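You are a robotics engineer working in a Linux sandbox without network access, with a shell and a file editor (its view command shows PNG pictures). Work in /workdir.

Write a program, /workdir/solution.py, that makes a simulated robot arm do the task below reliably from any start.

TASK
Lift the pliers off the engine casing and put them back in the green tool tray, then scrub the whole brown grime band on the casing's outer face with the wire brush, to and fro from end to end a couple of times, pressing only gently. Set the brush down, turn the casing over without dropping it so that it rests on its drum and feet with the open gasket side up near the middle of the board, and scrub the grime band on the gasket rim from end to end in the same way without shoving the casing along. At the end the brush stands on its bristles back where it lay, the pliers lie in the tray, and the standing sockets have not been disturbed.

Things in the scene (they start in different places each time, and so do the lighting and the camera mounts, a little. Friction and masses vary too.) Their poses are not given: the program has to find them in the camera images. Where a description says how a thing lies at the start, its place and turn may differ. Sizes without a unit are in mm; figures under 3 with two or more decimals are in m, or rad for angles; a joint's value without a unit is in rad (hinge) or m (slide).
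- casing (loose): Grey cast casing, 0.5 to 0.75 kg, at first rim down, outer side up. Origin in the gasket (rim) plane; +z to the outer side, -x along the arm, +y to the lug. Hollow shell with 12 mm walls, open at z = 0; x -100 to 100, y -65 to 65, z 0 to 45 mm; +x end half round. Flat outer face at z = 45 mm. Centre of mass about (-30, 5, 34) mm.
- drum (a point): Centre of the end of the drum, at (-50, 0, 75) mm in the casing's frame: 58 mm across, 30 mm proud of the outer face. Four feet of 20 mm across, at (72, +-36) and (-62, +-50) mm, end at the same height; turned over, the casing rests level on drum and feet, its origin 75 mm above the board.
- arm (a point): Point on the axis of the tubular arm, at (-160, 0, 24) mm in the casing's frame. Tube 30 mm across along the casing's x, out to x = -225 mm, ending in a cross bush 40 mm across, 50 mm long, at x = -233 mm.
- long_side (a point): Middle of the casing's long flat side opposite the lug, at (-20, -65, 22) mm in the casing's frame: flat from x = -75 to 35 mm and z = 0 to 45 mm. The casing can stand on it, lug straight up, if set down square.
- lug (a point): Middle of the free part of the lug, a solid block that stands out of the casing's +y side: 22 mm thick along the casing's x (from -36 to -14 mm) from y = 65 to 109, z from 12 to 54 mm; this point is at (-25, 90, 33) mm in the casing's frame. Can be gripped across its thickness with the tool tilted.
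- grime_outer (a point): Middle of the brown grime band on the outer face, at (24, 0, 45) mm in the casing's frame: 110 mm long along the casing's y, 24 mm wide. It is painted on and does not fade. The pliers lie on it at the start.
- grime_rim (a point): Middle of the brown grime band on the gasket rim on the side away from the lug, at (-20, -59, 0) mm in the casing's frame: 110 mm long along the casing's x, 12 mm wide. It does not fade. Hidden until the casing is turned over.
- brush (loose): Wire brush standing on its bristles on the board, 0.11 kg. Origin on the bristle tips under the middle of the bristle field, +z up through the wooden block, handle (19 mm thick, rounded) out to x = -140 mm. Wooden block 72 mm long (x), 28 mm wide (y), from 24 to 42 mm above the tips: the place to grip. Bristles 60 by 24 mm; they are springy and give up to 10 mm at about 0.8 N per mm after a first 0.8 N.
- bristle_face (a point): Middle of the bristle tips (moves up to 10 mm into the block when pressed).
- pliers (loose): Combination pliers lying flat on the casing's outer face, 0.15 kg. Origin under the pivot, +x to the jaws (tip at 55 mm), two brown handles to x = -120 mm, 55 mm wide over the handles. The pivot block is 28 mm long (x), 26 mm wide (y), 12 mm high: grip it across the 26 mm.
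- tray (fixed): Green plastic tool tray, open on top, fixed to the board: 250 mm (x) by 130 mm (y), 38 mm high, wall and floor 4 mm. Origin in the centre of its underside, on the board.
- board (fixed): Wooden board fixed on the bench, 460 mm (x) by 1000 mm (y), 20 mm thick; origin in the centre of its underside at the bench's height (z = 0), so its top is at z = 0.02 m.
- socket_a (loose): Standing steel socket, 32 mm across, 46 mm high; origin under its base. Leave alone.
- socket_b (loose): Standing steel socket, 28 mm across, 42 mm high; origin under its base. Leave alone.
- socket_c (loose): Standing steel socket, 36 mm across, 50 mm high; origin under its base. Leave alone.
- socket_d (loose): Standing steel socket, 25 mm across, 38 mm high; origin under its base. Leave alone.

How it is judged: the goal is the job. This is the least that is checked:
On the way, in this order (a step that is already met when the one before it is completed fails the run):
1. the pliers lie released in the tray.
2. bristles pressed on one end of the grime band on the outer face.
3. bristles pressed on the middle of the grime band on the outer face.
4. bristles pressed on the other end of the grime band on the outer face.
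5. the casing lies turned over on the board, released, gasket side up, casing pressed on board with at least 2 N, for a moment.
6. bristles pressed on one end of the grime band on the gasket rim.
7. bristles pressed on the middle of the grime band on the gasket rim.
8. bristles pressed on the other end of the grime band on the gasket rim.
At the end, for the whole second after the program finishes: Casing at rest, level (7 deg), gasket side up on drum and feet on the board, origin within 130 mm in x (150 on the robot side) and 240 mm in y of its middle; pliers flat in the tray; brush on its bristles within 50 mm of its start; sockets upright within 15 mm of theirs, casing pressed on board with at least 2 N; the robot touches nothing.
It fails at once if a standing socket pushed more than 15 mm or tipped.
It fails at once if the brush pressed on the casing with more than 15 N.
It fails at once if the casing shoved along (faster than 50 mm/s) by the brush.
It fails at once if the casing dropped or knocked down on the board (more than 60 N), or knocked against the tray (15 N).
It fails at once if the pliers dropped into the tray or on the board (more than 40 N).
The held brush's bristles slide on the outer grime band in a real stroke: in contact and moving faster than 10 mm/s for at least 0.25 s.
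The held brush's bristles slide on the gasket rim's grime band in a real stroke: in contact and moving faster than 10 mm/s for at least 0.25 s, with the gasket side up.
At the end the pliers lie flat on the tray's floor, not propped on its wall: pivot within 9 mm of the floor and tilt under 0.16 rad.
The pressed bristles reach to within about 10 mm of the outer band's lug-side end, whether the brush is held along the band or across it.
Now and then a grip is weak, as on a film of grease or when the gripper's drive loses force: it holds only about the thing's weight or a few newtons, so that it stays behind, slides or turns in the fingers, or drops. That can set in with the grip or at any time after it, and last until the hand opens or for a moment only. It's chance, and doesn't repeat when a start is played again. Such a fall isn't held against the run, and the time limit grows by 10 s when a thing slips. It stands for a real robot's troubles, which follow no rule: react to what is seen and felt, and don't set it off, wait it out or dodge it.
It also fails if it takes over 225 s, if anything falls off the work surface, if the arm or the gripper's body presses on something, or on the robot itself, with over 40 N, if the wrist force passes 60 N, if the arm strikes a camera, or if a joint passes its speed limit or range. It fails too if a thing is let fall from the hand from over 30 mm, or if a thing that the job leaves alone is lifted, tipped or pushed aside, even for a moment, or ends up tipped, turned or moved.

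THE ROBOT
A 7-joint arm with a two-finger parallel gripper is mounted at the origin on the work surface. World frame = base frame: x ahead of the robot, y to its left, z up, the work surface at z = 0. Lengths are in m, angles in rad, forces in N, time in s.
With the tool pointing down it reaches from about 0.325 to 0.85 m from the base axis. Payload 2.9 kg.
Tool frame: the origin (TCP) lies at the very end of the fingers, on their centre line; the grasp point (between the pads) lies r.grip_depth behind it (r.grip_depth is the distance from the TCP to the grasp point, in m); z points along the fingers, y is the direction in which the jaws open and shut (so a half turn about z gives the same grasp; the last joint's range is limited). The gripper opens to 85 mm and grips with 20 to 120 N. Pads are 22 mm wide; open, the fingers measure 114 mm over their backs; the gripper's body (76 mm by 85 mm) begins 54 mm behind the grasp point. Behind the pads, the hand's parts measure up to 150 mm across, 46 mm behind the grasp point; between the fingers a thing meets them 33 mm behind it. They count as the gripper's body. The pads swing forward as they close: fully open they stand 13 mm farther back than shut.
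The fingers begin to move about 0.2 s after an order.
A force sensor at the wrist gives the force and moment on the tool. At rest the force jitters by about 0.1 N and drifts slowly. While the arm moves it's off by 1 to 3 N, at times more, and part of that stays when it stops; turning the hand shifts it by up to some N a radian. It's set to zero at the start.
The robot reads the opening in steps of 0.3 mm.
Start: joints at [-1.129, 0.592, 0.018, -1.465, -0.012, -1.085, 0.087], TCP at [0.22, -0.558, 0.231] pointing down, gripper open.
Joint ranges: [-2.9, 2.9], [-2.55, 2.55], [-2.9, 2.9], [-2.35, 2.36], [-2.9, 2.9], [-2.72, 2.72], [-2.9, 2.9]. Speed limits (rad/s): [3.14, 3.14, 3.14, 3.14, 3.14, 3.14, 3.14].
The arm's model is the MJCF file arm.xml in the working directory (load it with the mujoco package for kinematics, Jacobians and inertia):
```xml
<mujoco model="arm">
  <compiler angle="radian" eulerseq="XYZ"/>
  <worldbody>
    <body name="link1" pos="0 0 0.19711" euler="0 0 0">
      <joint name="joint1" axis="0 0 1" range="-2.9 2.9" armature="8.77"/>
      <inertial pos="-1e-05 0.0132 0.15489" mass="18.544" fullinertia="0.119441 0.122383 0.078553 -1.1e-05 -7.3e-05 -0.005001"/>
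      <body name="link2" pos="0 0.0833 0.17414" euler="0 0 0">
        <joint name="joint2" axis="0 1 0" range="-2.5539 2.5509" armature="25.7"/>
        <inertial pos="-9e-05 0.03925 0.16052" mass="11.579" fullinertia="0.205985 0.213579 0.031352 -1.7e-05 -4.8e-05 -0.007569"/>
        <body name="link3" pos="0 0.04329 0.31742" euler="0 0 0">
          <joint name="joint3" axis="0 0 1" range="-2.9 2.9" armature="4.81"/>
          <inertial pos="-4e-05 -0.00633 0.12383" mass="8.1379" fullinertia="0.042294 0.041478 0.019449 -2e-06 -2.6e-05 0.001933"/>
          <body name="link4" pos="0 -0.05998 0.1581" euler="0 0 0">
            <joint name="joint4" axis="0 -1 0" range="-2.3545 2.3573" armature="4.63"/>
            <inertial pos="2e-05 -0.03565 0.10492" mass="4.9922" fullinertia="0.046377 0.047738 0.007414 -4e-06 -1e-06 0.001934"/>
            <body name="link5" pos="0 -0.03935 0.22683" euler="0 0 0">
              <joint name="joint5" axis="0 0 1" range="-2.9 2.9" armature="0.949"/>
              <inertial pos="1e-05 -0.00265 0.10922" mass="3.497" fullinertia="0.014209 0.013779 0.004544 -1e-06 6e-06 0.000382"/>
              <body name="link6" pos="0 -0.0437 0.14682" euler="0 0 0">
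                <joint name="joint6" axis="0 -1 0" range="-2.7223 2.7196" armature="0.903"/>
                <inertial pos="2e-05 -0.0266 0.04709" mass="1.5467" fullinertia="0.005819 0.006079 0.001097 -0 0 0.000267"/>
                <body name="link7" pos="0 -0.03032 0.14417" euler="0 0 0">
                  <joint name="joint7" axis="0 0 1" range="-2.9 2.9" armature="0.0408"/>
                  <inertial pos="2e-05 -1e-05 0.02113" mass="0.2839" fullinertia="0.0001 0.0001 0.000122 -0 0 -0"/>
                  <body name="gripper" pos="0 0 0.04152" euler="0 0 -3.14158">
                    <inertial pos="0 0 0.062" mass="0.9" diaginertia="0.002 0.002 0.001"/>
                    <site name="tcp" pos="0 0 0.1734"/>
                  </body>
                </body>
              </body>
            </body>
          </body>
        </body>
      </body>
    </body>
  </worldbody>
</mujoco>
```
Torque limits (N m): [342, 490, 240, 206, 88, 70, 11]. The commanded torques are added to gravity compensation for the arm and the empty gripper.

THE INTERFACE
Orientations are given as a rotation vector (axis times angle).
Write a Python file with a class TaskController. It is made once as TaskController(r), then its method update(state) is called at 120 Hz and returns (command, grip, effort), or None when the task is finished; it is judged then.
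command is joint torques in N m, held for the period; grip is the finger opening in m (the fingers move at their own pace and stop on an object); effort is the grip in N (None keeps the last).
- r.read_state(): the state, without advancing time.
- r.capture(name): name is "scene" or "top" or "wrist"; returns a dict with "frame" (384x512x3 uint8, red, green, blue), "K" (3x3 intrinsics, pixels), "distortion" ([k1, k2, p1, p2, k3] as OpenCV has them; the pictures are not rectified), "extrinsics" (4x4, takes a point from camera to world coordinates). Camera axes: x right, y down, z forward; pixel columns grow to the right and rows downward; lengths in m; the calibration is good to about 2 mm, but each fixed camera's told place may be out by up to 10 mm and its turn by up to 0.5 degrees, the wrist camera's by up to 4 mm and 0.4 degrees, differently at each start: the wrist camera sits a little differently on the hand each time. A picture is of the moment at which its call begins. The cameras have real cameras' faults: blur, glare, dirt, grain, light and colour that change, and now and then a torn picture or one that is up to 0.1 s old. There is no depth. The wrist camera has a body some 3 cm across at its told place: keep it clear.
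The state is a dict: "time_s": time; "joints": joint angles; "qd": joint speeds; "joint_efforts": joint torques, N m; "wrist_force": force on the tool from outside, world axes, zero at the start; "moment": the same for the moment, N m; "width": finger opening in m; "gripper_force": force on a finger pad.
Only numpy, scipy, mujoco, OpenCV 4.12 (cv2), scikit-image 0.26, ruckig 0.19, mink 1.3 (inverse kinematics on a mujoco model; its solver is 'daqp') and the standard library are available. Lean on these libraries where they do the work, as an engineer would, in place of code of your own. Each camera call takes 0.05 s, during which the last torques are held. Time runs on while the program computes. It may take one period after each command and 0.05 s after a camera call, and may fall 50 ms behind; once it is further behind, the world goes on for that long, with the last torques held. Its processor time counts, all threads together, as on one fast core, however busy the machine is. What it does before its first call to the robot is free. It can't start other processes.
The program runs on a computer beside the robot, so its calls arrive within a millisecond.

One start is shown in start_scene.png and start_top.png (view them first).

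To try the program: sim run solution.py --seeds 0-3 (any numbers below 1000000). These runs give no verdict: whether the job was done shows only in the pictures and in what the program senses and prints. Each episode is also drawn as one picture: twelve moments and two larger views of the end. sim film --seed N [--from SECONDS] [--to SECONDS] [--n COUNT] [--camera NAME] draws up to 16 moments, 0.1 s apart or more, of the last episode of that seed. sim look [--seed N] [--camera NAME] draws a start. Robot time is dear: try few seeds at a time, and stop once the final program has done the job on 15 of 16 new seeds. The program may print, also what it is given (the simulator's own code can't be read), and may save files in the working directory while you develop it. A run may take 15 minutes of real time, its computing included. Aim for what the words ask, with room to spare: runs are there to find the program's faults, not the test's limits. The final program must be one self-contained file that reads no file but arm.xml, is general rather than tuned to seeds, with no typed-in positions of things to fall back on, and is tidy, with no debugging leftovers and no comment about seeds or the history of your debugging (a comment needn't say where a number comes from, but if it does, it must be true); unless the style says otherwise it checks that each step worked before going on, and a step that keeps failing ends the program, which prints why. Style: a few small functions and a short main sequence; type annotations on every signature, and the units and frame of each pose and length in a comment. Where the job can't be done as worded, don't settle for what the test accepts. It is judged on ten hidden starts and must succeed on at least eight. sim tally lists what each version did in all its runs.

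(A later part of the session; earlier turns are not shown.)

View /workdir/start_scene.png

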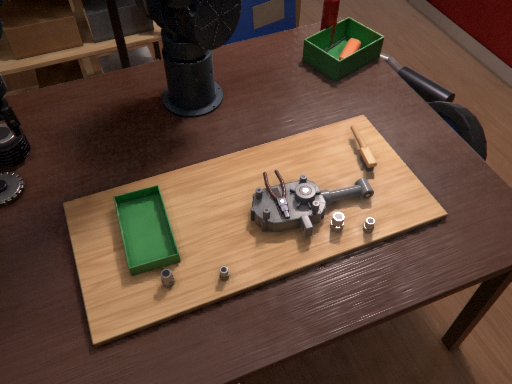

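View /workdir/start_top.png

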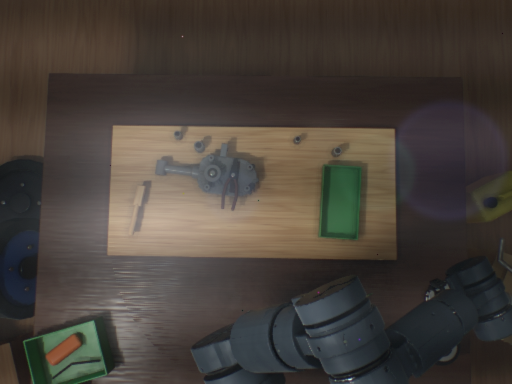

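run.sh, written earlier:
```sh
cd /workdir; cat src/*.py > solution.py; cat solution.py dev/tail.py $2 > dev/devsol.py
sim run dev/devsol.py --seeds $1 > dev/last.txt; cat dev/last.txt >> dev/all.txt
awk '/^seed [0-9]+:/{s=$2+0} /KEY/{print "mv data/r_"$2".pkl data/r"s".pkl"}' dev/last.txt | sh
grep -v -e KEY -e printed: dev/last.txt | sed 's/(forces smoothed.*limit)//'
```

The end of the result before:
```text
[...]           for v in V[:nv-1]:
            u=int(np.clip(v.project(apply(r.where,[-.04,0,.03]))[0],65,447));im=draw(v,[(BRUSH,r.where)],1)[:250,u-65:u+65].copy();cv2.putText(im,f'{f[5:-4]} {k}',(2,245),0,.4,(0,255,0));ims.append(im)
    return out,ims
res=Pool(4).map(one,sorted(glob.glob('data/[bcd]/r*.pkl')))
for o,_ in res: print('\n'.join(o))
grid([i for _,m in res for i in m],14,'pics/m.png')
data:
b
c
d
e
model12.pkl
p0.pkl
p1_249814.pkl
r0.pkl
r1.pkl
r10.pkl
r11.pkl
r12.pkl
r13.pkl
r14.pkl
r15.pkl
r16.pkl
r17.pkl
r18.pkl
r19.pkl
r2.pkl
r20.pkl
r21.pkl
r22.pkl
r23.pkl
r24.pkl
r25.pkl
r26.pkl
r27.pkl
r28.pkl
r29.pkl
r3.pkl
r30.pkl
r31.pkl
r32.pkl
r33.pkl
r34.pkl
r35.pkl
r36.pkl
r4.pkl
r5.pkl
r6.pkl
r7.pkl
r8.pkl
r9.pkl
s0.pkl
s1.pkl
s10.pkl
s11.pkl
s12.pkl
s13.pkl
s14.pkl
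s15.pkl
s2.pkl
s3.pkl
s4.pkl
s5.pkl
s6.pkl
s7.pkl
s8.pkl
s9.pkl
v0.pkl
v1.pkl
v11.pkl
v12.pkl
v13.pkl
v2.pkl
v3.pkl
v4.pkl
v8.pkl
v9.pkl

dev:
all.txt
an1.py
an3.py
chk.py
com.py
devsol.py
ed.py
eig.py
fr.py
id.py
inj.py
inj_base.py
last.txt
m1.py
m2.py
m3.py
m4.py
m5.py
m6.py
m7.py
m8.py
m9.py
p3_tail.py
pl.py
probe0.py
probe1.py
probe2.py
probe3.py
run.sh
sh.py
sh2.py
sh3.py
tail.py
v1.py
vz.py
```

```bash
cd /workdir && cat > dev/only_survey.py <<'E'

def job(cell):
    try: yield from survey(cell); print('done', cell.arm.state['time_s'])
    except Setback as s: print(s, cell.arm.state['time_s'])
_sb = sight_brush
def sight_brush(cell, *a, **k):
    b = cell.brush
    r = yield from _sb(cell, *a, **k); print('sight', b[:2,3], heading(b), '->', r.where[:2,3], heading(r.where), r.score, r.evidence, len(_pics)); return r
E
sh dev/run.sh 100 dev/only_survey.py; cat > dev/t1.py <<'E'
from vz import *
log,V,found,cell=run(100)
grid([draw(v,[(BRUSH,cell.brush)],1) for v in V],4,'pics/m.png');print(len(V))
E
PYTHONPATH=dev python dev/t1.py
```

View /workdir/pics/m.png

```text
seed 100: ran (49.9 s, 8.55 s of it while the program computed)
  peaks : {'wrist_N': 1.58, 'joint_speed': 0.63}
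        seen casing 0.41 [ 463.    82.2   20.1 -155.8    0.     0. ] pic 5
        seen casing 0.42 [ 464.1   83.2   20.1 -155.9    0.     0. ] pic 7
        seen tray 0.64 [591.7 380.2  20.    1.1   0.    0. ] pic 7
        seen pliers 0.41 [445.1  65.2  65.  -61.5   0.    0. ] pic 7
    sight [ 0.6167 -0.0341] -1.408410066263782 -> [ 0.6286 -0.0231] -1.5256113431968323 0.16496053338050842 74.8994949877262 15
    sight [0.7452 0.3774] 1.572831206425086 -> [0.746  0.3525] -1.4986428843090294 0.16373991966247559 35.104684530869434 23
    sight [ 0.5386 -0.2084] 1.5294774032915124 -> [ 0.4663 -0.3457] 0.14073088364479283 0.2888258695602417 54.897433048409674 31
        seen brush 0.16 [628.6 -23.1  20.  -87.4   0.    0. ] pic 31
    the brush cannot be made out in the pictures 47.3917
seed 100 drawn, picture: /workdir/pics/film_80_100.png
1 run
Traceback (most recent call last):
  File "/workdir/dev/t1.py", line 1, in <module>
    from vz import *
  File "/workdir/dev/vz.py", line 4, in <module>
    exec(''.join(open(f).read() for f in sorted(glob.glob('/workdir/src/*.py'))))
    ~~~~^^^^^^^^^^^^^^^^^^^^^^^^^^^^^^^^^^^^^^^^^^^^^^^^^^^^^^^^^^^^^^^^^^^^^^^^^
  File "<string>", line 14, in <module>
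ModuleNotFoundError: No module named 'cv2'
```

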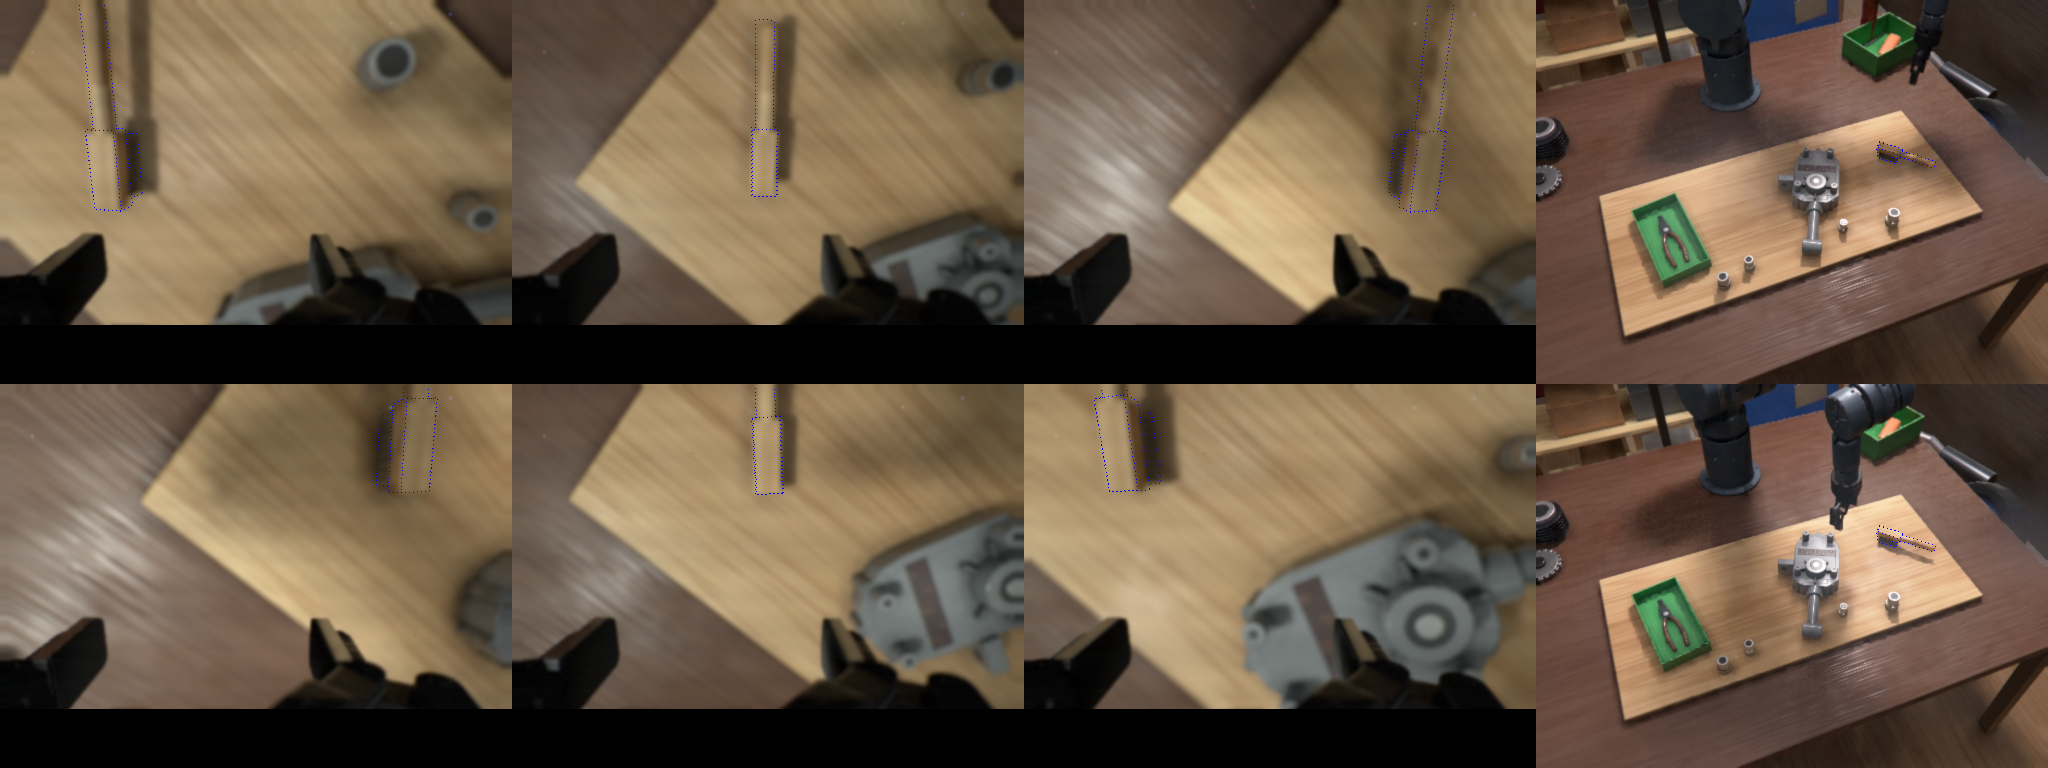

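```bash
cd /workdir && cat > dev/t1.py <<'E'
from vz import *
log,V,found,cell=run(100)
w=frame((.4663,-.3457,.02),.1407)
for v in V: v.single_out_brush(cell.board,cell.things(CASING,TRAY,SOCKET,PLIERS))
S=V[:4]+V[23:31]
print([round(brush_light(w,[v]),2) for v in S], fit(BRUSH,w,V[:7],.003)[:2], fit(BRUSH,w,V[27:],.003)[:2])
grid([draw(v,[(BRUSH,w)],1) for v in S]+[np.dstack([v.shades['wood']*255]*3).astype('u1') for v in V[27:]],4,'pics/m.png');print(len(V))
E
python dev/t1.py
```

View /workdir/pics/m.png

```text
[0.05, 0.38, 0.53, 0.75, 1.0, 0.73, 1.0, 0.39, 1.0, 0.95, 0.22, 0.03] (0.24104250967502594, 10.820641196337233) (0.30848467350006104, 49.67057488761956)
31
```

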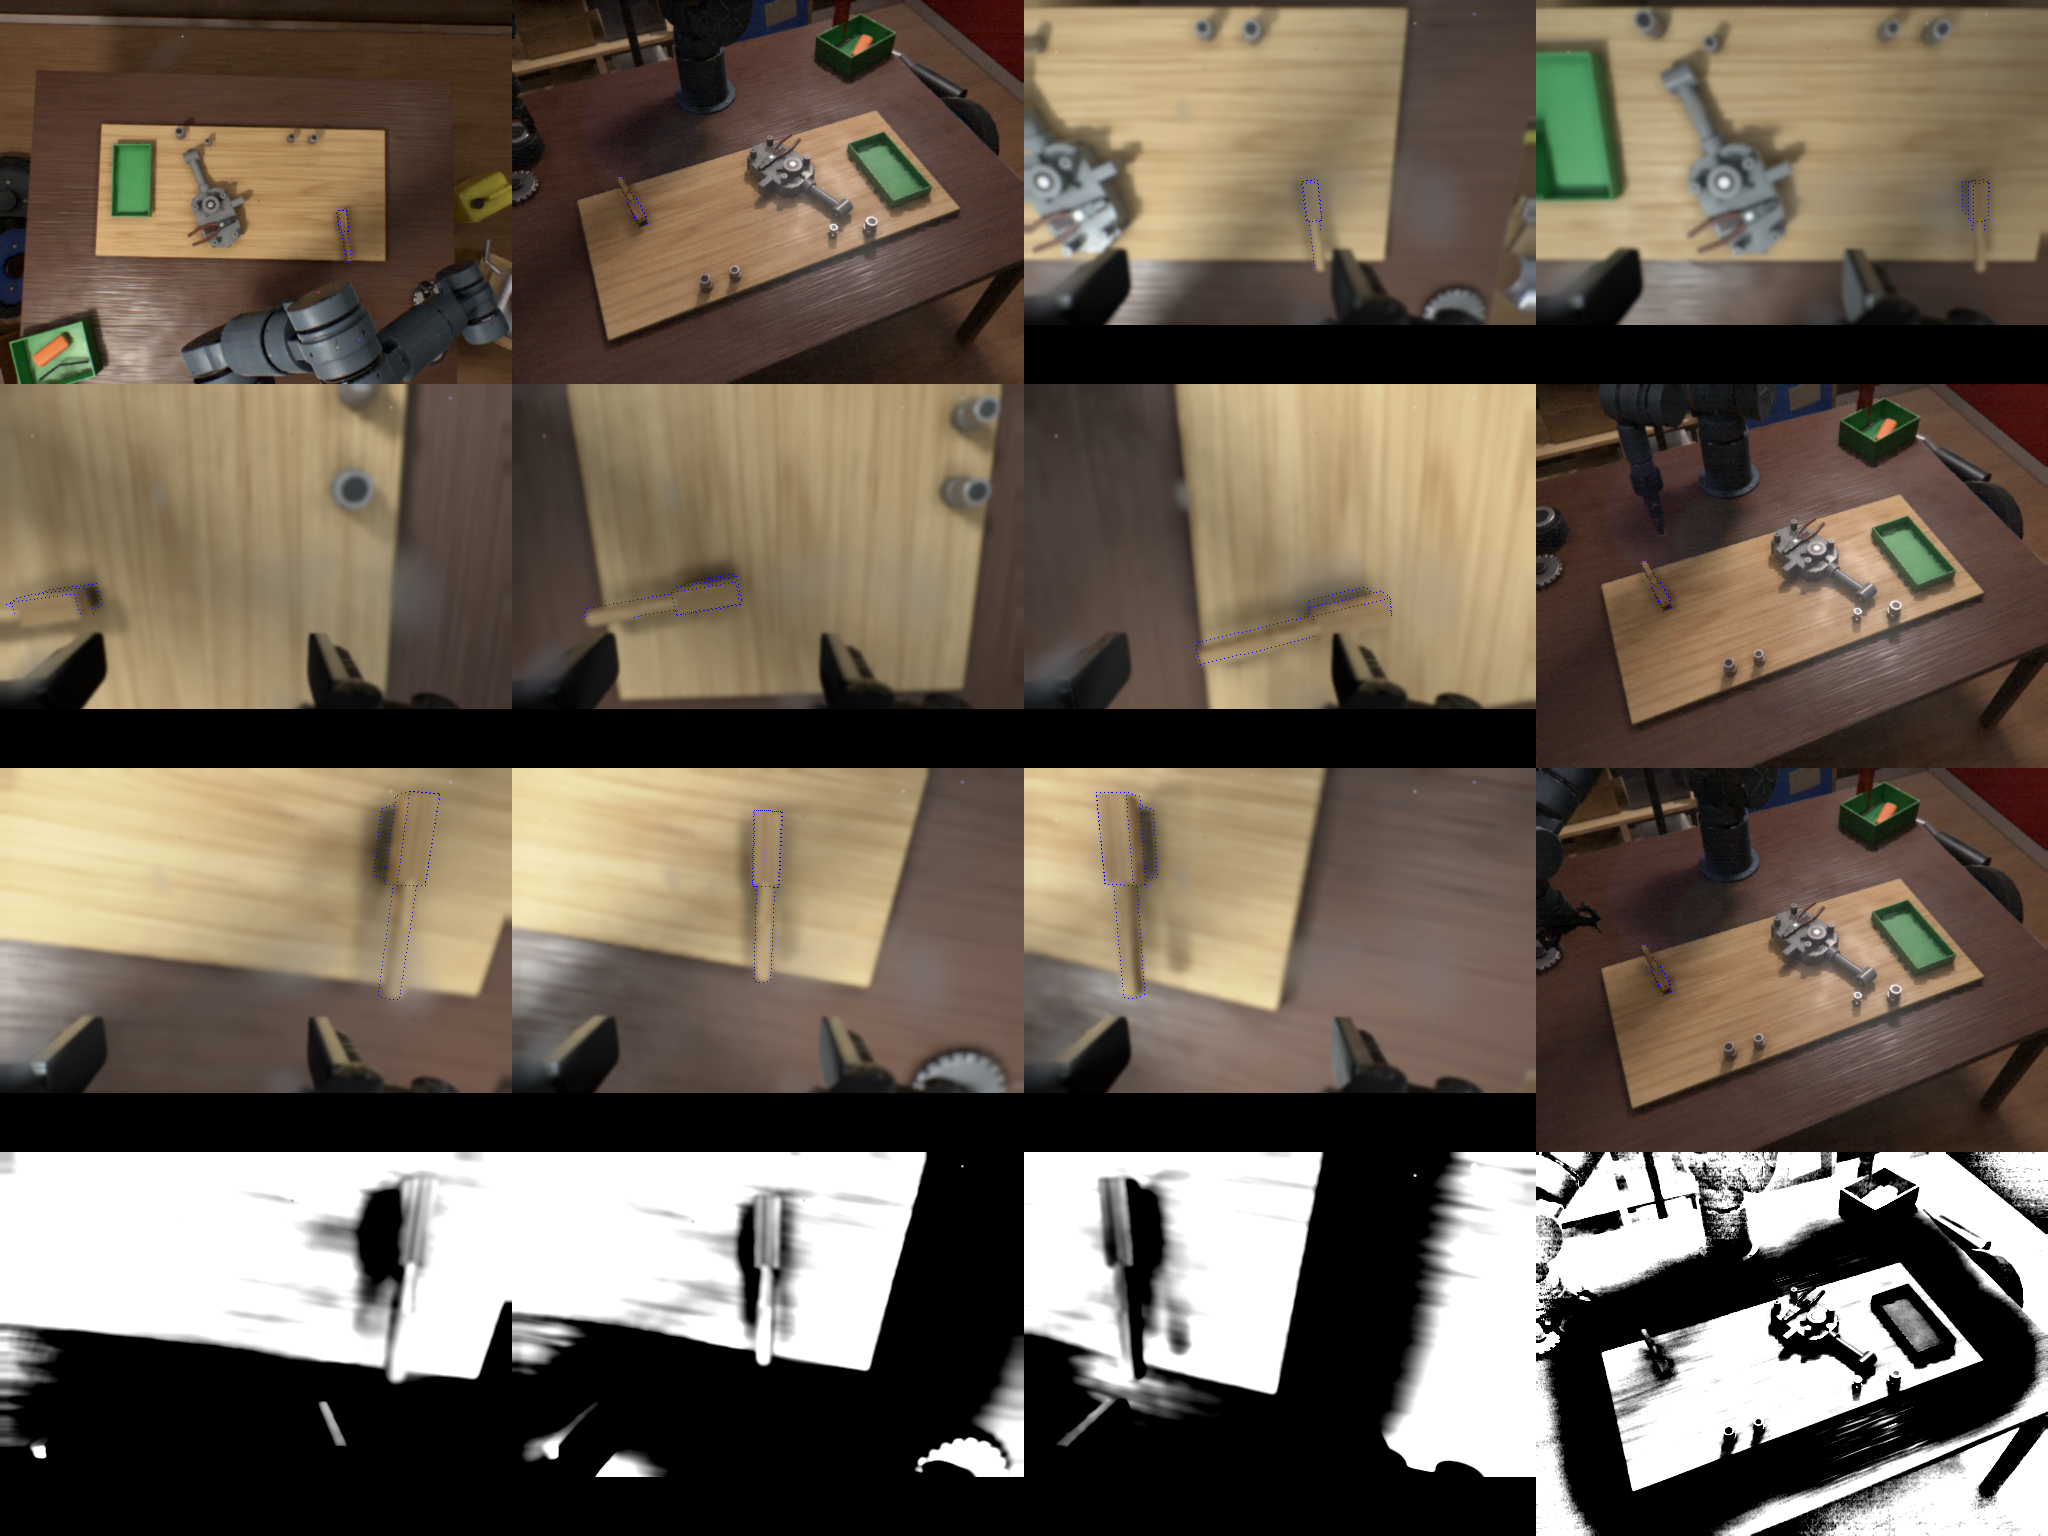

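```bash
cd /workdir && sh dev/run.sh 200-211 dev/only_survey.py | grep -e '^seed.*ran' -e sight -e done -e cannot; cat > dev/m10.py <<'E'
from vz import *
from multiprocessing import Pool
def prep(s):
    log,pics,found,c=pickle.load(open(f'data/r{s}.pkl','rb'));cell=Cell.__new__(Cell);vars(cell).update(c)
    n,w,sc,k=[f for f in found if f[0]=='brush'][0]
    if s==100: w=frame((.4663,-.3457,.02),.1407)
    VV=[View(n,cs,cell.mounts,o) for n,cs,o,t in pics[:7]+pics[k-4:k]];cell.casing=[f[1] for f in found if f[0]=='casing'][1];cell.pliers=[f[1] for f in found if f[0]=='pliers'][0]
    for v in VV: v.single_out_brush(cell.board,cell.things(CASING,TRAY,SOCKET,PLIERS))
    return cell,VV,w
def one(s):
    try: cell,VV,w=prep(s)
    except Exception as e: return f'{s} {e}'
    area = cell.on_board() & away_from(cell.cloud(CASING, TRAY), 0.02)
    C=list(islice(candidates(BRUSH,BRUSH.resting(),VV[:7],area),15))
    R=[fit(BRUSH,g,VV[:7],rounds=2) for g in C];d=np.array([displacement(BRUSH,r.where,w) for r in R])
    t=fit(BRUSH,w,VV[:7],.003)
    return f'{s} rank {np.nonzero(d<.04)[0][:3]} true {t.score:.2f} {t.evidence:.0f} light {brush_light(w,VV[:7]):.2f} {brush_light(w,VV[7:]):.2f} false {max([r.score for r,x in zip(R,d) if x>.04]+[0]):.2f} {max([r.evidence for r,x in zip(R,d) if x>.04]+[0]):.0f}'
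SEEDS=[*range(12,37),100,*range(200,212)]
if __name__=='__main__': print('\n'.join(Pool(4).map(one,SEEDS)))
E
python dev/m10.py
```

```text
seed 200: ran (21.18 s, 4.69 s of it while the program computed)
    sight [ 0.5854 -0.201 ] 1.1166231594121079 -> [ 0.5854 -0.2028] 1.1069603666348173 0.3812105655670166 321.704887008667 11
    done 18.45
seed 201: ran (25.77 s, 5.52 s of it while the program computed)
    sight [0.4538 0.3805] -2.2503264830236 -> [0.4526 0.3806] 0.8853292706624412 0.3895168602466583 260.5651742219925 15
    done 23.2667
seed 202: ran (21.74 s, 4.91 s of it while the program computed)
    sight [ 0.5451 -0.3857] 0.23236751547569442 -> [ 0.5457 -0.3859] 0.21834194758377334 0.42347392439842224 295.0082190513611 11
    done 19.2
seed 203: ran (21.24 s, 4.82 s of it while the program computed)
    sight [0.439  0.4396] 2.029686021718019 -> [0.441  0.4345] 2.0295565892063374 0.36842381954193115 240.77616612911226 11
    done 18.675
seed 204: ran (20.57 s, 4.29 s of it while the program computed)
    sight [0.5893 0.3864] -0.40028837946226914 -> [0.5892 0.3873] -0.38710144170905975 0.3591800928115845 228.07848167419436 11
    done 18.1083
seed 205: ran (20.64 s, 4.63 s of it while the program computed)
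    sight [0.5008 0.4414] 0.9365695909424004 -> [0.4977 0.4374] 0.9457784797728384 0.38635000586509705 260.86485534310344 11
    done 18.1417
seed 206: ran (20.4 s, 4.47 s of it while the program computed)
    sight [0.4911 0.4502] 0.01680722763616967 -> [0.4916 0.4487] -0.0009922904473435347 0.2900390923023224 129.80945819757858 11
    done 18.0
seed 207: ran (20.73 s, 4.3 s of it while the program computed)
    sight [0.3965 0.4719] -2.9457904045339016 -> [0.3964 0.473 ] -2.9583863310444998 0.4031549096107483 239.18922368288042 11
    done 18.3583
seed 208: ran (20.44 s, 4.5 s of it while the program computed)
    sight [ 0.3976 -0.3405] -1.9783430231159196 -> [ 0.3961 -0.339 ] -2.0293397515220306 0.35783904790878296 214.00640976428988 11
    done 17.9333
seed 209: ran (20.41 s, 4.45 s of it while the program computed)
    sight [ 0.5184 -0.4255] 0.5194547868328342 -> [ 0.5136 -0.4278] 0.4267504794410594 0.3114074170589447 182.65600833892822 11
    done 17.7917
seed 210: ran (29.58 s, 6.36 s of it while the program computed)
    sight [ 0.6442 -0.1364] 1.5735592046173614 -> [ 0.5255 -0.2749] -0.32843893065619634 0.24710971117019653 113.71580673456191 15
    sight [ 0.4319 -0.2457] 2.868972583669298 -> [ 0.446  -0.2475] 2.9239472651235636 0.3104444444179535 182.66577775478362 19
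    done 27.175
seed 211: ran (21.56 s, 4.67 s of it while the program computed)
    sight [0.406  0.4007] -0.8264733330380344 -> [0.4034 0.404 ] -0.8539434793881857 0.3483833968639374 208.6420533657074 11
    done 19.0333
12 rank [0 1 2] true 0.46 110 light 1.00 1.00 false 0.37 84
13 rank [0 1 3] true 0.38 88 light 1.00 1.00 false 0.40 49
14 rank [0 2 5] true 0.52 94 light 1.00 1.00 false 0.41 46
15 rank [0 1 2] true 0.41 77 light 1.00 1.00 false 0.27 33
16 rank [ 0  1 10] true 0.46 106 light 1.00 1.00 false 0.35 82
17 rank [0 1 2] true 0.43 101 light 1.00 0.75 false 0.39 57
18 rank [0 2 8] true 0.28 61 light 1.00 0.75 false 0.27 39
19 rank [0 1 2] true 0.48 120 light 1.00 1.00 false 0.39 94
20 rank [0 1 5] true 0.34 2 light 0.03 0.14 false 0.30 38
21 rank [0 1 2] true 0.39 91 light 1.00 1.00 false 0.32 63
22 rank [1 4 7] true 0.32 54 light 1.00 1.00 false 0.29 52
23 rank [0 1 2] true 0.46 104 light 1.00 1.00 false 0.36 78
24 rank [0 1 2] true 0.29 58 light 1.00 1.00 false 0.25 46
25 rank [0 1 3] true 0.39 87 light 1.00 1.00 false 0.26 51
26 rank [0 2 4] true 0.33 60 light 1.00 1.00 false 0.30 44
27 rank [0 1 3] true 0.34 66 light 1.00 1.00 false 0.27 49
28 rank [0 1 2] true 0.38 74 light 1.00 1.00 false 0.30 58
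29 rank [ 9 14] true 0.33 70 light 1.00 1.00 false 0.19 20
30 rank [0 1 2] true 0.38 57 light 1.00 0.85 false 0.31 51
31 rank [0 2 3] true 0.38 66 light 0.96 1.00 false 0.31 50
32 rank [0 1 2] true 0.41 69 light 1.00 0.82 false 0.36 37
33 rank [0 1 2] true 0.44 103 light 1.00 0.71 false 0.34 79
34 rank [1 4 5] true 0.38 87 light 1.00 1.00 false 0.34 76
35 rank [0 4 6] true 0.34 68 light 1.00 1.00 false 0.24 31
36 rank [0 3 5] true 0.27 50 light 1.00 1.00 false 0.31 60
100 rank [1 6] true 0.24 11 light 0.28 0.38 false 0.25 39
200 rank [0 1 4] true 0.38 143 light 1.00 1.00 false 0.24 50
201 rank [0 1 3] true 0.38 42 light 0.93 1.00 false 0.36 77
202 rank [0 1 3] true 0.47 106 light 1.00 1.00 false 0.29 52
203 rank [0 2 3] true 0.32 65 light 1.00 1.00 false 0.26 52
204 rank [0 1 3] true 0.36 80 light 1.00 1.00 false 0.32 61
205 rank [0 1 2] true 0.40 83 light 1.00 1.00 false 0.35 57
206 rank [0 1 2] true 0.36 63 light 1.00 0.52 false 0.28 37
207 rank [0 2 3] true 0.41 63 light 1.00 1.00 false 0.35 28
208 rank [0 1 2] true 0.33 54 light 1.00 1.00 false 0.31 53
209 rank [0 3 6] true 0.30 16 light 1.00 1.00 false 0.25 36
210 rank [0 2 4] true 0.27 47 light 1.00 1.00 false 0.26 45
211 rank [0 1] true 0.39 64 light 1.00 0.86 false 0.27 33
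```

```bash
cd /workdir && cat > dev/m11.py <<'E'
from m10 import *
def feats(w,V):
    ridge = apply(w, np.linspace((-0.13, 0, 0.033), (0.03, 0, 0.033), 24)) + (0, 0, 0.009)
    side=np.array(list(product(np.linspace(-.027,.027,7),(-.011,.011),(.004,.01,.016))))
    L,B=[],[]
    for v in V:
        p=v.project(ridge);L+=list(sample(v.shades['wood'],p[None])[0,v.sees(p)])
        en,le=BRUSH.spans(apply(np.linalg.inv(w),v.eye()[:3,3]),side)
        vis=~(en<le)[:,BRUSH.shades!='bristle'].any(axis=1);p=v.project(apply(w,side))
        B+=list(sample(v.shades['bristle'],p[None])[0,vis&v.sees(p)&(sample(v.shades['bare'],p[None])[0]>.5)])
    return np.mean(L) if L else 0,np.sum(B)/(len(B)+10)
def one(s):
    cell,VV,w=prep(s);out=[]
    area = cell.on_board() & away_from(cell.cloud(CASING, TRAY), 0.02)
    for V,A,n in ((VV[:7],area,15),(VV,around(cell,w,.15),10),(VV[7:],around(cell,w,.15),10)):
        R=[fit(BRUSH,g,V,rounds=2) for g in islice(candidates(BRUSH,BRUSH.resting(),V,A),n)]+[fit(BRUSH,w@frame(yaw=y),V,.004) for y in (0,np.pi)]
        out.append(np.array([[displacement(BRUSH,r.where,w),np.linalg.norm(r.where[:3,3]-w[:3,3]),r.score,r.evidence/max(brush_light(r.where,V),1e-12),*feats(r.where,V)] for r in R]))
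    ims=[]
    for v in VV[7:10]:
        u=int(np.clip(v.project(apply(w,[-.04,0,.03]))[0],55,457));im=draw(v,[(BRUSH,w)],1)[:250,u-55:u+55].copy();cv2.putText(im,f'{s}',(2,245),0,.4,(0,255,0));ims.append(im)
    return out,ims
S=[s for s in SEEDS if s>20];res=Pool(4).map(one,S);pickle.dump({s:r[0] for s,r in zip(S,res)},open('data/feat.pkl','wb'))
grid([i for r in res[-12:] for i in r[1]],18,'pics/m.png')
for s,(r,_) in zip(S,res):
    print(s,*[f"| T {a[-2,3]:4.0f} L{a[-2,4]:.2f} B{a[-2,5]:.2f} far B{max([0,*a[a[:,1]>.06,5]]):.2f}" for a in r])
E
python dev/m11.py
```

View /workdir/pics/m.png

```text
21 | T   91 L0.99 B0.30 far B0.02 | T  241 L0.96 B0.55 far B0.00 | T  154 L0.94 B0.67 far B0.04
22 | T   55 L1.00 B0.08 far B0.06 | T  236 L0.93 B0.30 far B0.07 | T  180 L0.86 B0.39 far B0.09
23 | T  104 L1.00 B0.35 far B0.00 | T  253 L0.98 B0.47 far B0.00 | T  151 L0.97 B0.51 far B0.00
24 | T   58 L0.91 B0.26 far B0.08 | T  197 L0.92 B0.41 far B0.19 | T  144 L0.94 B0.48 far B0.20
25 | T   87 L1.00 B0.37 far B0.03 | T  234 L0.93 B0.60 far B0.01 | T  146 L0.87 B0.64 far B0.08
26 | T   62 L0.96 B0.43 far B0.12 | T  160 L0.90 B0.56 far B0.07 | T   99 L0.87 B0.53 far B0.04
27 | T   66 L0.99 B0.15 far B0.02 | T  198 L0.98 B0.36 far B0.00 | T  132 L0.97 B0.48 far B0.00
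28 | T   74 L0.96 B0.36 far B0.03 | T  169 L0.97 B0.49 far B0.01 | T   95 L0.98 B0.54 far B0.02
29 | T   70 L0.88 B0.26 far B0.19 | T  205 L0.89 B0.47 far B0.23 | T  143 L0.90 B0.58 far B0.26
30 | T   57 L0.95 B0.46 far B0.12 | T  227 L0.88 B0.53 far B0.12 | T  167 L0.81 B0.53 far B0.17
31 | T   70 L0.83 B0.57 far B0.22 | T  210 L0.90 B0.68 far B0.23 | T  140 L0.94 B0.69 far B0.23
32 | T   69 L0.89 B0.29 far B0.00 | T  192 L0.85 B0.43 far B0.02 | T  129 L0.81 B0.51 far B0.08
33 | T  102 L0.99 B0.61 far B0.17 | T  274 L0.87 B0.71 far B0.17 | T  174 L0.76 B0.71 far B0.17
34 | T   87 L0.97 B0.19 far B0.23 | T  263 L0.97 B0.37 far B0.26 | T  177 L0.97 B0.44 far B0.26
35 | T   67 L0.94 B0.25 far B0.06 | T  205 L0.93 B0.38 far B0.01 | T  136 L0.92 B0.42 far B0.00
36 | T   49 L0.92 B0.24 far B0.21 | T  202 L0.92 B0.53 far B0.21 | T  151 L0.91 B0.61 far B0.18
100 | T   34 L0.58 B0.27 far B0.15 | T  163 L0.59 B0.48 far B0.05 | T  130 L0.62 B0.57 far B0.05
200 | T  144 L0.85 B0.35 far B0.01 | T  320 L0.88 B0.57 far B0.06 | T  179 L0.90 B0.67 far B0.09
201 | T   80 L0.68 B0.39 far B0.10 | T  260 L0.89 B0.58 far B0.15 | T  180 L0.95 B0.63 far B0.20
202 | T  106 L0.93 B0.30 far B0.01 | T  293 L0.92 B0.47 far B0.01 | T  190 L0.89 B0.54 far B0.01
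203 | T   65 L0.95 B0.23 far B0.02 | T  240 L0.97 B0.46 far B0.01 | T  179 L0.98 B0.53 far B0.00
204 | T   80 L0.98 B0.54 far B0.28 | T  226 L0.97 B0.59 far B0.28 | T  146 L0.96 B0.56 far B0.32
205 | T   83 L0.95 B0.33 far B0.00 | T  259 L0.92 B0.50 far B0.00 | T  177 L0.88 B0.57 far B0.01
206 | T   63 L0.93 B0.45 far B0.07 | T  158 L0.79 B0.55 far B0.14 | T  102 L0.79 B0.61 far B0.17
207 | T   63 L0.90 B0.48 far B0.00 | T  236 L0.90 B0.58 far B0.00 | T  174 L0.92 B0.61 far B0.00
208 | T   56 L1.00 B0.30 far B0.04 | T  214 L0.98 B0.39 far B0.14 | T  152 L0.99 B0.38 far B0.21
209 | T   55 L0.57 B0.29 far B0.17 | T  182 L0.89 B0.45 far B0.16 | T  128 L0.90 B0.45 far B0.14
210 | T   50 L0.91 B0.23 far B0.13 | T  183 L0.96 B0.59 far B0.21 | T  140 L0.98 B0.67 far B0.22
211 | T   64 L0.97 B0.31 far B0.09 | T  209 L0.88 B0.50 far B0.06 | T  145 L0.81 B0.55 far B0.02
```

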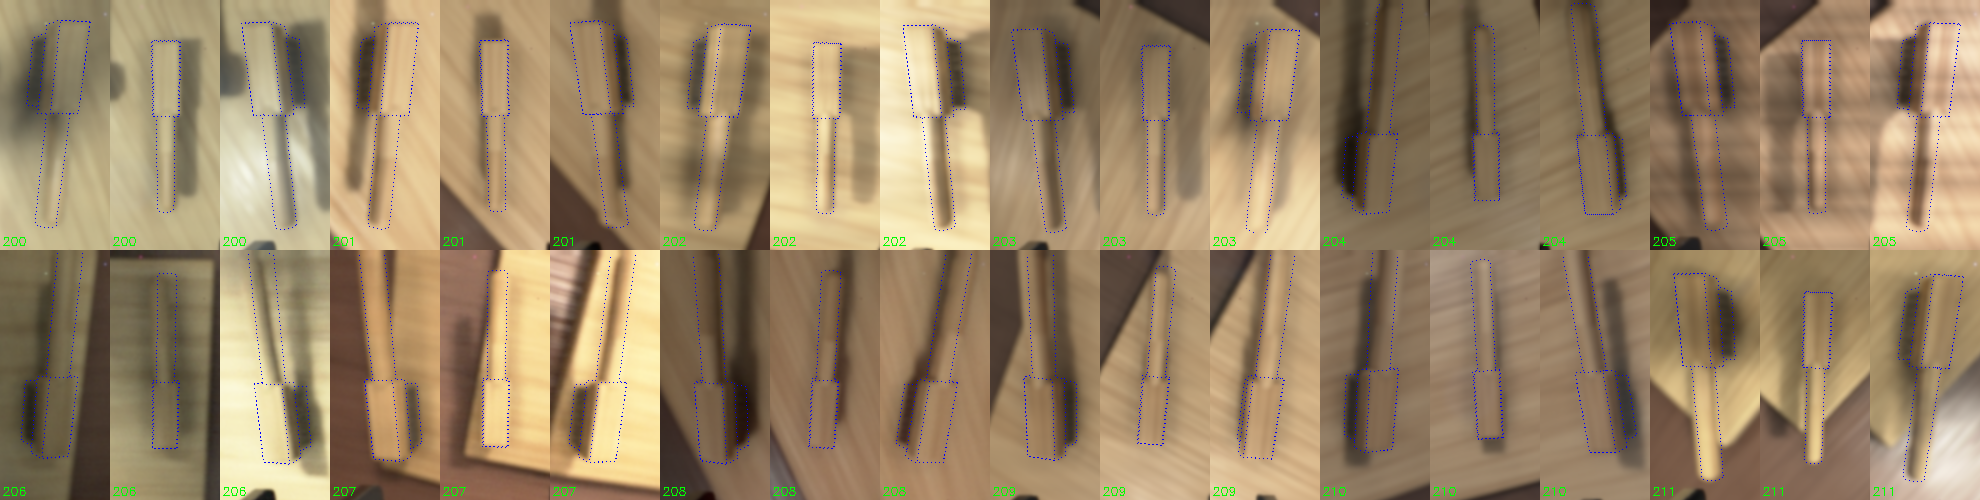

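```bash
cd /workdir && python - <<'E'
import pickle,numpy as np,itertools
D=pickle.load(open('data/feat.pkl','rb'))
def ev(L0,p,b,B0):
    out=[]
    for k in range(3):
        m=[]
        for s,r in D.items():
            a=r[k];e=a[:,3]*np.minimum(a[:,4]/L0,1)**p*np.minimum((a[:,5]+b)/B0,1)
            if k==0: a,e=a[:8],e[:8];good=a[:,1]<.04;bad=a[:,1]>.06
            else: good=a[:,0]<.008;bad=a[:,0]>.014
            m.append(max([0,*e[bad]])/max([1e-3,*e[good]]))
        i=np.argsort(m)[::-1][:3];out.append([(list(D)[j],round(float(m[j]),2)) for j in i])
    return out
print('now',ev(.85,3,1,1))
for L0,p,b,B0 in itertools.product((.85,),(0,1,2),(.05,.15),(.35,.6)): print(L0,p,b,B0,ev(L0,p,b,B0))
E
```

```text
now [[(29, 18289.61), (100, 3.83), (36, 1.02)], [(201, 0.92), (210, 0.88), (100, 0.82)], [(33, 1.03), (201, 0.91), (24, 0.87)]]
0.85 0 0.05 0.35 [[(29, 12044.3), (34, 0.93), (100, 0.81)], [(201, 0.92), (210, 0.88), (207, 0.84)], [(201, 0.91), (24, 0.87), (207, 0.87)]]
0.85 0 0.05 0.6 [[(29, 7025.84), (34, 0.93), (100, 0.81)], [(201, 0.92), (207, 0.84), (28, 0.81)], [(201, 0.91), (207, 0.87), (24, 0.86)]]
0.85 0 0.15 0.35 [[(29, 17126.09), (100, 1.12), (36, 1.0)], [(201, 0.92), (210, 0.88), (207, 0.84)], [(201, 0.91), (24, 0.87), (207, 0.87)]]
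0.85 0 0.15 0.6 [[(29, 9990.22), (100, 0.95), (34, 0.9)], [(201, 0.92), (210, 0.88), (207, 0.84)], [(201, 0.91), (24, 0.87), (207, 0.87)]]
0.85 1 0.05 0.35 [[(29, 12044.3), (100, 1.13), (34, 0.93)], [(201, 0.92), (210, 0.88), (28, 0.81)], [(201, 0.91), (24, 0.87), (33, 0.86)]]
0.85 1 0.05 0.6 [[(29, 7025.84), (100, 1.13), (34, 0.93)], [(201, 0.92), (28, 0.81), (200, 0.8)], [(201, 0.91), (33, 0.86), (24, 0.86)]]
0.85 1 0.15 0.35 [[(29, 17126.09), (100, 1.57), (36, 1.0)], [(201, 0.92), (210, 0.88), (28, 0.81)], [(201, 0.91), (24, 0.87), (33, 0.86)]]
0.85 1 0.15 0.6 [[(29, 9990.22), (100, 1.33), (34, 0.9)], [(201, 0.92), (210, 0.88), (28, 0.81)], [(201, 0.91), (24, 0.87), (33, 0.86)]]
0.85 2 0.05 0.35 [[(29, 12044.3), (100, 1.58), (34, 0.93)], [(201, 0.92), (210, 0.88), (28, 0.81)], [(33, 0.94), (201, 0.91), (24, 0.87)]]
0.85 2 0.05 0.6 [[(29, 7025.84), (100, 1.58), (34, 0.93)], [(201, 0.92), (28, 0.81), (200, 0.8)], [(33, 0.94), (201, 0.91), (24, 0.86)]]
0.85 2 0.15 0.35 [[(29, 17126.09), (100, 2.2), (36, 1.0)], [(201, 0.92), (210, 0.88), (28, 0.81)], [(33, 0.94), (201, 0.91), (24, 0.87)]]
0.85 2 0.15 0.6 [[(29, 9990.22), (100, 1.86), (34, 0.9)], [(201, 0.92), (210, 0.88), (28, 0.81)], [(33, 0.94), (201, 0.91), (24, 0.87)]]
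```

```bash
cd /workdir && PYTHONPATH=dev python - <<'E'
from ed import *
ed('src/20_vision.py',cut('src/20_vision.py','def brush_light','def fit('),
'''def brush_shading(where: Frame, views: list[View]) -> float:
    """How light the wood and how dark the bristles are (0 to 1): low for a fit on a shadow or on wood grain."""
    ridge = apply(where, np.linspace((-0.13, 0, 0.033), (0.03, 0, 0.033), 24)) + (0, 0, 0.009)  # m, world
    tufts = box(np.linspace(-0.027, 0.027, 7), (-0.011, 0.011), (0.004, 0.01, 0.016))  # m, brush frame
    light, dark = [0.0], [0.25] * 10  # what is assumed if none of it is in sight
    for view in views:
        pixels = view.project(ridge)[None]
        light += list(sample(view.shades["wood"], pixels)[view.sees(pixels)])
        enter, leave = BRUSH.spans(apply(np.linalg.inv(where), view.eye()[:3, 3]), tufts)
        pixels = view.project(apply(where, tufts))[None]
        hidden = (enter < leave)[:, BRUSH.shades != "bristle"].any(axis=1) | (sample(view.shades["bare"], pixels) < 1)
        dark += list(sample(view.shades["bristle"], pixels)[view.sees(pixels) & ~hidden])
    return float(min(np.mean(light) / 0.7, 1) * min(np.mean(dark) / 0.6 + 0.02, 1))


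''','    return Sighting(score, (score - 0.1) * len(rates) * (brush_light(where, views) if shape is BRUSH else 1), where)',
'    return Sighting(score, (score - 0.1) * len(rates) * (brush_shading(where, views) if shape is BRUSH else 1), where)',
"its wood is as light as the board","its wood is nearly as light as the board")
E
cat > dev/m12.py <<'E'
from m10 import *
def one(s):
    cell,VV,w=prep(s);out=f'{s:4d}'
    area = cell.on_board() & away_from(cell.cloud(CASING, TRAY), 0.02);P=[]
    for _ in range(3):
        P.append(search(BRUSH,[BRUSH.resting()],VV[:7],area,5));area=area&away_from(apply(P[-1].where,BRUSH.cloud),.08)
    out+=str([(int(p.evidence),int(1e3*displacement(BRUSH,p.where,w))) for p in sorted(P,key=lambda p:-p.evidence)]).ljust(36)
    for V in (VV,VV[7:]):
        A=around(cell,w,.15)
        R=[fit(BRUSH,g,V,rounds=2) for g in islice(candidates(BRUSH,BRUSH.resting(),V,A),8)];r=best(R).where
        R+=[fit(BRUSH,r@frame(yaw=y),V,.004) for y in (0,-.1,.1,np.pi)];f=best(R[-4:])
        F=[r for r in R if displacement(BRUSH,r.where,w)>.05 and np.linalg.norm(r.where[:3,3]-w[:3,3])>.03]
        out+=f'| err {1e3*displacement(BRUSH,f.where,w):4.1f} sc {f.score:.2f} ev {f.evidence:3.0f} false {max([0]+[r.evidence for r in F]):3.0f}'
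    out+=f' side {search(BRUSH,[BRUSH.resting(a) for a in (QUARTER,-QUARTER,np.pi)],V,A).evidence:.0f}'
    return out
print('\n'.join(Pool(4).map(one,[s for s in SEEDS if s>20])))
E
python dev/m12.py; sed -i 's/brush_light/brush_shading/g' dev/m4.py dev/m8.py dev/m9.py; python dev/m4.py | grep -e '<<<' -e r20 -e r22; cat dev/m8.py dev/m9.py | head -50; ls data/e
```

```text
  21[(53, 4), (3, 333), (3, 274)]       | err  0.0 sc 0.35 ev 233 false   6| err  2.9 sc 0.34 ev 155 false   8 side 24
  22[(15, 12), (10, 735), (5, 978)]     | err  0.4 sc 0.38 ev 134 false  11| err  1.1 sc 0.40 ev 131 false  14 side 61
  23[(67, 2), (5, 656), (2, 150)]       | err  1.2 sc 0.38 ev 211 false   6| err  1.9 sc 0.35 ev 142 false   6 side 19
  24[(33, 9), (3, 328), (1, 347)]       | err  0.0 sc 0.31 ev 146 false  28| err 12.7 sc 0.33 ev 129 false  18 side 29
  25[(61, 1), (10, 807), (10, 445)]     | err  0.0 sc 0.36 ev 234 false   9| err  0.2 sc 0.34 ev 146 false  12 side 40
  26[(54, 6), (6, 341), (3, 877)]       | err  0.0 sc 0.29 ev 158 false   8| err  0.4 sc 0.27 ev  96 false  14 side 19
  27[(27, 744), (24, 2), (3, 967)]      | err  0.1 sc 0.33 ev 131 false  34| err  0.5 sc 0.33 ev 116 false  34 side 17
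  28[(49, 1), (12, 768), (3, 702)]      | err  2.4 sc 0.29 ev 147 false   5| err  3.1 sc 0.26 ev  94 false   4 side 12
  29[(44, 2), (7, 853), (3, 331)]       | err 12.1 sc 0.32 ev 178 false  47| err 12.1 sc 0.35 ev 150 false  55 side 22
  30[(49, 3), (6, 701), (4, 920)]       | err  0.0 sc 0.39 ev 220 false  22| err  0.2 sc 0.39 ev 166 false  44 side 17
  31[(71, 4), (12, 848), (1, 549)]      | err  0.0 sc 0.35 ev 211 false  93| err  1.0 sc 0.34 ev 143 false  63 side 25
  32[(39, 4), (4, 706), (4, 647)]       | err  0.0 sc 0.33 ev 146 false   5| err  0.6 sc 0.32 ev 118 false   9 side 18
  33[(101, 2), (8, 832), (6, 207)]      | err  0.0 sc 0.41 ev 275 false  24| err  0.2 sc 0.40 ev 174 false  23 side 38
  34[(36, 1), (6, 587), (2, 404)]       | err  0.0 sc 0.38 ev 178 false  70| err  8.0 sc 0.38 ev 147 false  35 side 13
  35[(35, 0), (6, 919), (3, 339)]       | err  0.0 sc 0.33 ev 143 false   4| err  0.2 sc 0.32 ev 107 false   4 side 7
  36[(30, 5), (4, 845), (3, 173)]       | err  0.0 sc 0.32 ev 193 false  44| err  0.4 sc 0.35 ev 151 false  24 side 12
 100[(14, 3), (14, 809), (4, 540)]      | err  0.1 sc 0.29 ev 119 false   8| err  0.2 sc 0.31 ev 113 false   5 side 7
 200[(93, 2), (3, 249), (3, 823)]       | err  0.0 sc 0.38 ev 322 false  13| err  1.5 sc 0.39 ev 181 false  12 side 40
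 201[(60, 12), (12, 463), (4, 790)]     | err  0.0 sc 0.39 ev 261 false  79| err  0.3 sc 0.38 ev 178 false  61 side 23
 202[(63, 1), (17, 381), (7, 876)]      | err  0.0 sc 0.42 ev 250 false  11| err  0.3 sc 0.41 ev 190 false  10 side 26
 203[(32, 5), (3, 720), (0, 947)]       | err  0.0 sc 0.37 ev 200 false   8| err  0.3 sc 0.40 ev 171 false   5 side 16
 204[(77, 1), (4, 714), (4, 949)]       | err  0.0 sc 0.36 ev 228 false  70| err  0.3 sc 0.35 ev 147 false  43 side 23
 205[(53, 5), (10, 714), (5, 777)]      | err  0.0 sc 0.39 ev 230 false   8| err  0.5 sc 0.38 ev 176 false   7 side 19
 206[(50, 2), (7, 962), (3, 322)]       | err  6.0 sc 0.29 ev 152 false  20| err 21.9 sc 0.28 ev 103 false  16 side 24
 207[(55, 1), (20, 607), (4, 422)]      | err  0.0 sc 0.40 ev 239 false   0| err  0.7 sc 0.40 ev 176 false   0 side 30
 208[(40, 5), (4, 887), (4, 304)]       | err  0.2 sc 0.36 ev 151 false  31| err  0.5 sc 0.35 ev 109 false  25 side 30
 209[(41, 14), (4, 741), (3, 409)]      | err  0.0 sc 0.31 ev 146 false  30| err  0.7 sc 0.32 ev 108 false  24 side 11
 210[(25, 13), (11, 274), (2, 381)]     | err  0.0 sc 0.31 ev 183 false  44| err  0.0 sc 0.34 ev 140 false  31 side 15
 211[(34, 6), (3, 916), (3, 406)]       | err  0.0 sc 0.35 ev 186 false   8| err  0.5 sc 0.34 ev 143 false   6 side 13
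b/r0 32 [ 420.6 -255.3   72. ] rank 0 sc 0.29 light 0.87 ev 76 false 62 side 26 t 0.52 <<<
b/r10 10 [430.1 401.2  35.9] rank 2 sc 0.40 light 0.94 ev 99 false 97 side 25 t 0.50 <<<
b/r10 16 [ 431.1  396.7 -140.8] rank 0 sc 0.38 light 1.00 ev 132 false 110 side 31 t 0.58 <<<
b/r10 32 [ 430.7  396.6 -141. ] rank 2 sc 0.38 light 1.00 ev 130 false 107 side 31 t 0.56 <<<
b/r3 27 [ 476.1 -395.   -35.2] rank 0 sc 0.39 light 0.94 ev 133 false 106 side 29 t 0.53 <<<
b/r8 16 [ 568.7 -416.8   35.5] rank 0 sc 0.36 light 0.71 ev 85 false 75 side 10 t 0.59 <<<
b/r9 10 [ 380.8 -197.1 -103.1] rank 0 sc 0.30 light 1.00 ev 87 false 86 side 21 t 0.57 <<<
c/r15 24 [445.7 389.5 -30.1] rank 2 sc 0.35 light 0.86 ev 143 false 123 side 12 t 0.62 <<<
c/r19 11 [525.2 399.8   1.3] rank 0 sc 0.44 light 1.00 ev 209 false 168 side 31 t 0.63 <<<
c/r19 26 [488.5 399.    1.8] rank 1 sc 0.42 light 1.00 ev 201 false 162 side 27 t 0.57 <<<
c/r20 11 [ 440.7 -454.2  -82.6] rank 0 sc 0.36 light 0.92 ev 149 false 80 side 46 t 0.67
c/r20 20 [ 457.8 -339.6  -79.9] rank 5 sc 0.22 light 0.32 ev 25 false 24 side 24 t 0.66 <<<
c/r20 24 [ 454.2 -427.3  -77.8] rank 0 sc 0.37 light 0.88 ev 145 false 114 side 55 t 0.62
c/r21 11 [ 507.5 -370.8  -75.1] rank 0 sc 0.34 light 1.00 ev 155 false 128 side 24 t 0.66 <<<
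c/r21 24 [ 504.4 -360.9  -63.5] rank 0 sc 0.34 light 1.00 ev 153 false 130 side 22 t 0.61 <<<
c/r22 11 [569.1 442.9 100. ] rank 0 sc 0.43 light 0.61 ev 95 false 62 side 54 t 0.60
c/r22 20 [568.6 441.7 101. ] rank 0 sc 0.35 light 0.77 ev 115 false 50 side 86 t 0.63
c/r22 26 [568.6 442.  101. ] rank 6 sc 0.35 light 0.72 ev 105 false 45 side 80 t 0.56
c/r23 20 [516.  146.1 170. ] rank 1 sc 0.19 light 0.62 ev 27 false 20 side 160 t 0.63 <<<
c/r23 24 [604.3 132.6 -21.8] rank 6 sc 0.21 light 0.54 ev 38 false 36 side 180 t 0.68 <<<
c/r8 20 [ 558.7 -422.9   41.9] rank 0 sc 0.34 light 0.72 ev 101 false 92 side 11 t 0.58 <<<
c/r8 48 [ 565.8 -419.7   36.4] rank 0 sc 0.34 light 0.71 ev 102 false 84 side 10 t 0.61 <<<
d/r22 11 [569.6 439.2 100.9] rank 0 sc 0.40 light 0.72 ev 130 false 97 side 61 t 0.65
d/r22 15 [ 627.4 -157.6 -146. ] rank 2 sc 0.14 light 0.30 ev 5 false 7 side 7 t 0.58 <<<
d/r22 19 [570.2 440.  100.8] rank 0 sc 0.40 light 0.73 ev 136 false 104 side 65 t 0.68
d/r24 11 [ 454.8 -369.   -90.1] rank 2 sc 0.32 light 0.88 ev 127 false 110 side 29 t 0.65 <<<
d/r24 19 [ 454.3 -364.   -92.4] rank 2 sc 0.33 light 0.82 ev 116 false 105 side 25 t 0.67 <<<
d/r25 21 [ 635.8 -171.1  136.7] rank 0 sc 0.40 light 1.00 ev 146 false 119 side 19 t 0.64 <<<
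d/r26 15 [ 601.2  -43.6 -167.9] rank 6 sc 0.21 light 0.23 ev 6 false 5 side 8 t 0.57 <<<
from vz import *
ims=[]
for s,k in ((26,23),(24,29),(24,31),(26,21)):
    log,V,found,cell=run(s);w=[f[1] for f in found if f[3]==k][-1];g=lambda a:np.dstack([(a*255).astype('u1')]*3)
    ims+=[draw(V[k-2],[(CASING,w)],1),g(V[k-2].shades['grey']),draw(V[k-1],[(CASING,w)],1),g(V[k-1].shades['grey'])]
grid(ims,4,'pics/m.png')
from vz import *
from multiprocessing import Pool
def one(f):
    log,pics,found,c=pickle.load(open(f,'rb'));cell=Cell.__new__(Cell);vars(cell).update(c);o=f+' '
    for n,w,sc,k in found:
        if n=='casing' and k>7 and abs(w[2,1]*w[2,2])<1e-7:
            V=[View(n,cs,cell.mounts,o) for n,cs,o,t in pics[k-2:k]]
            R=[fit(CASING,search(CASING,[CASING.resting(r)],V,cell.on_board(),4).where,V,.004) for r in CASING_RESTS]
            o+=f'| {round(stance_of(w)[3],1)}: '+' '.join(f'{r.evidence:.0f}/{r.score*100:.0f}' for r in R)+' '
    return o
for o in Pool(4).map(one,sorted(glob.glob('data/[bd]/r*.pkl'))): print(o)
r26.pkl
r27.pkl
r28.pkl
r29.pkl
```

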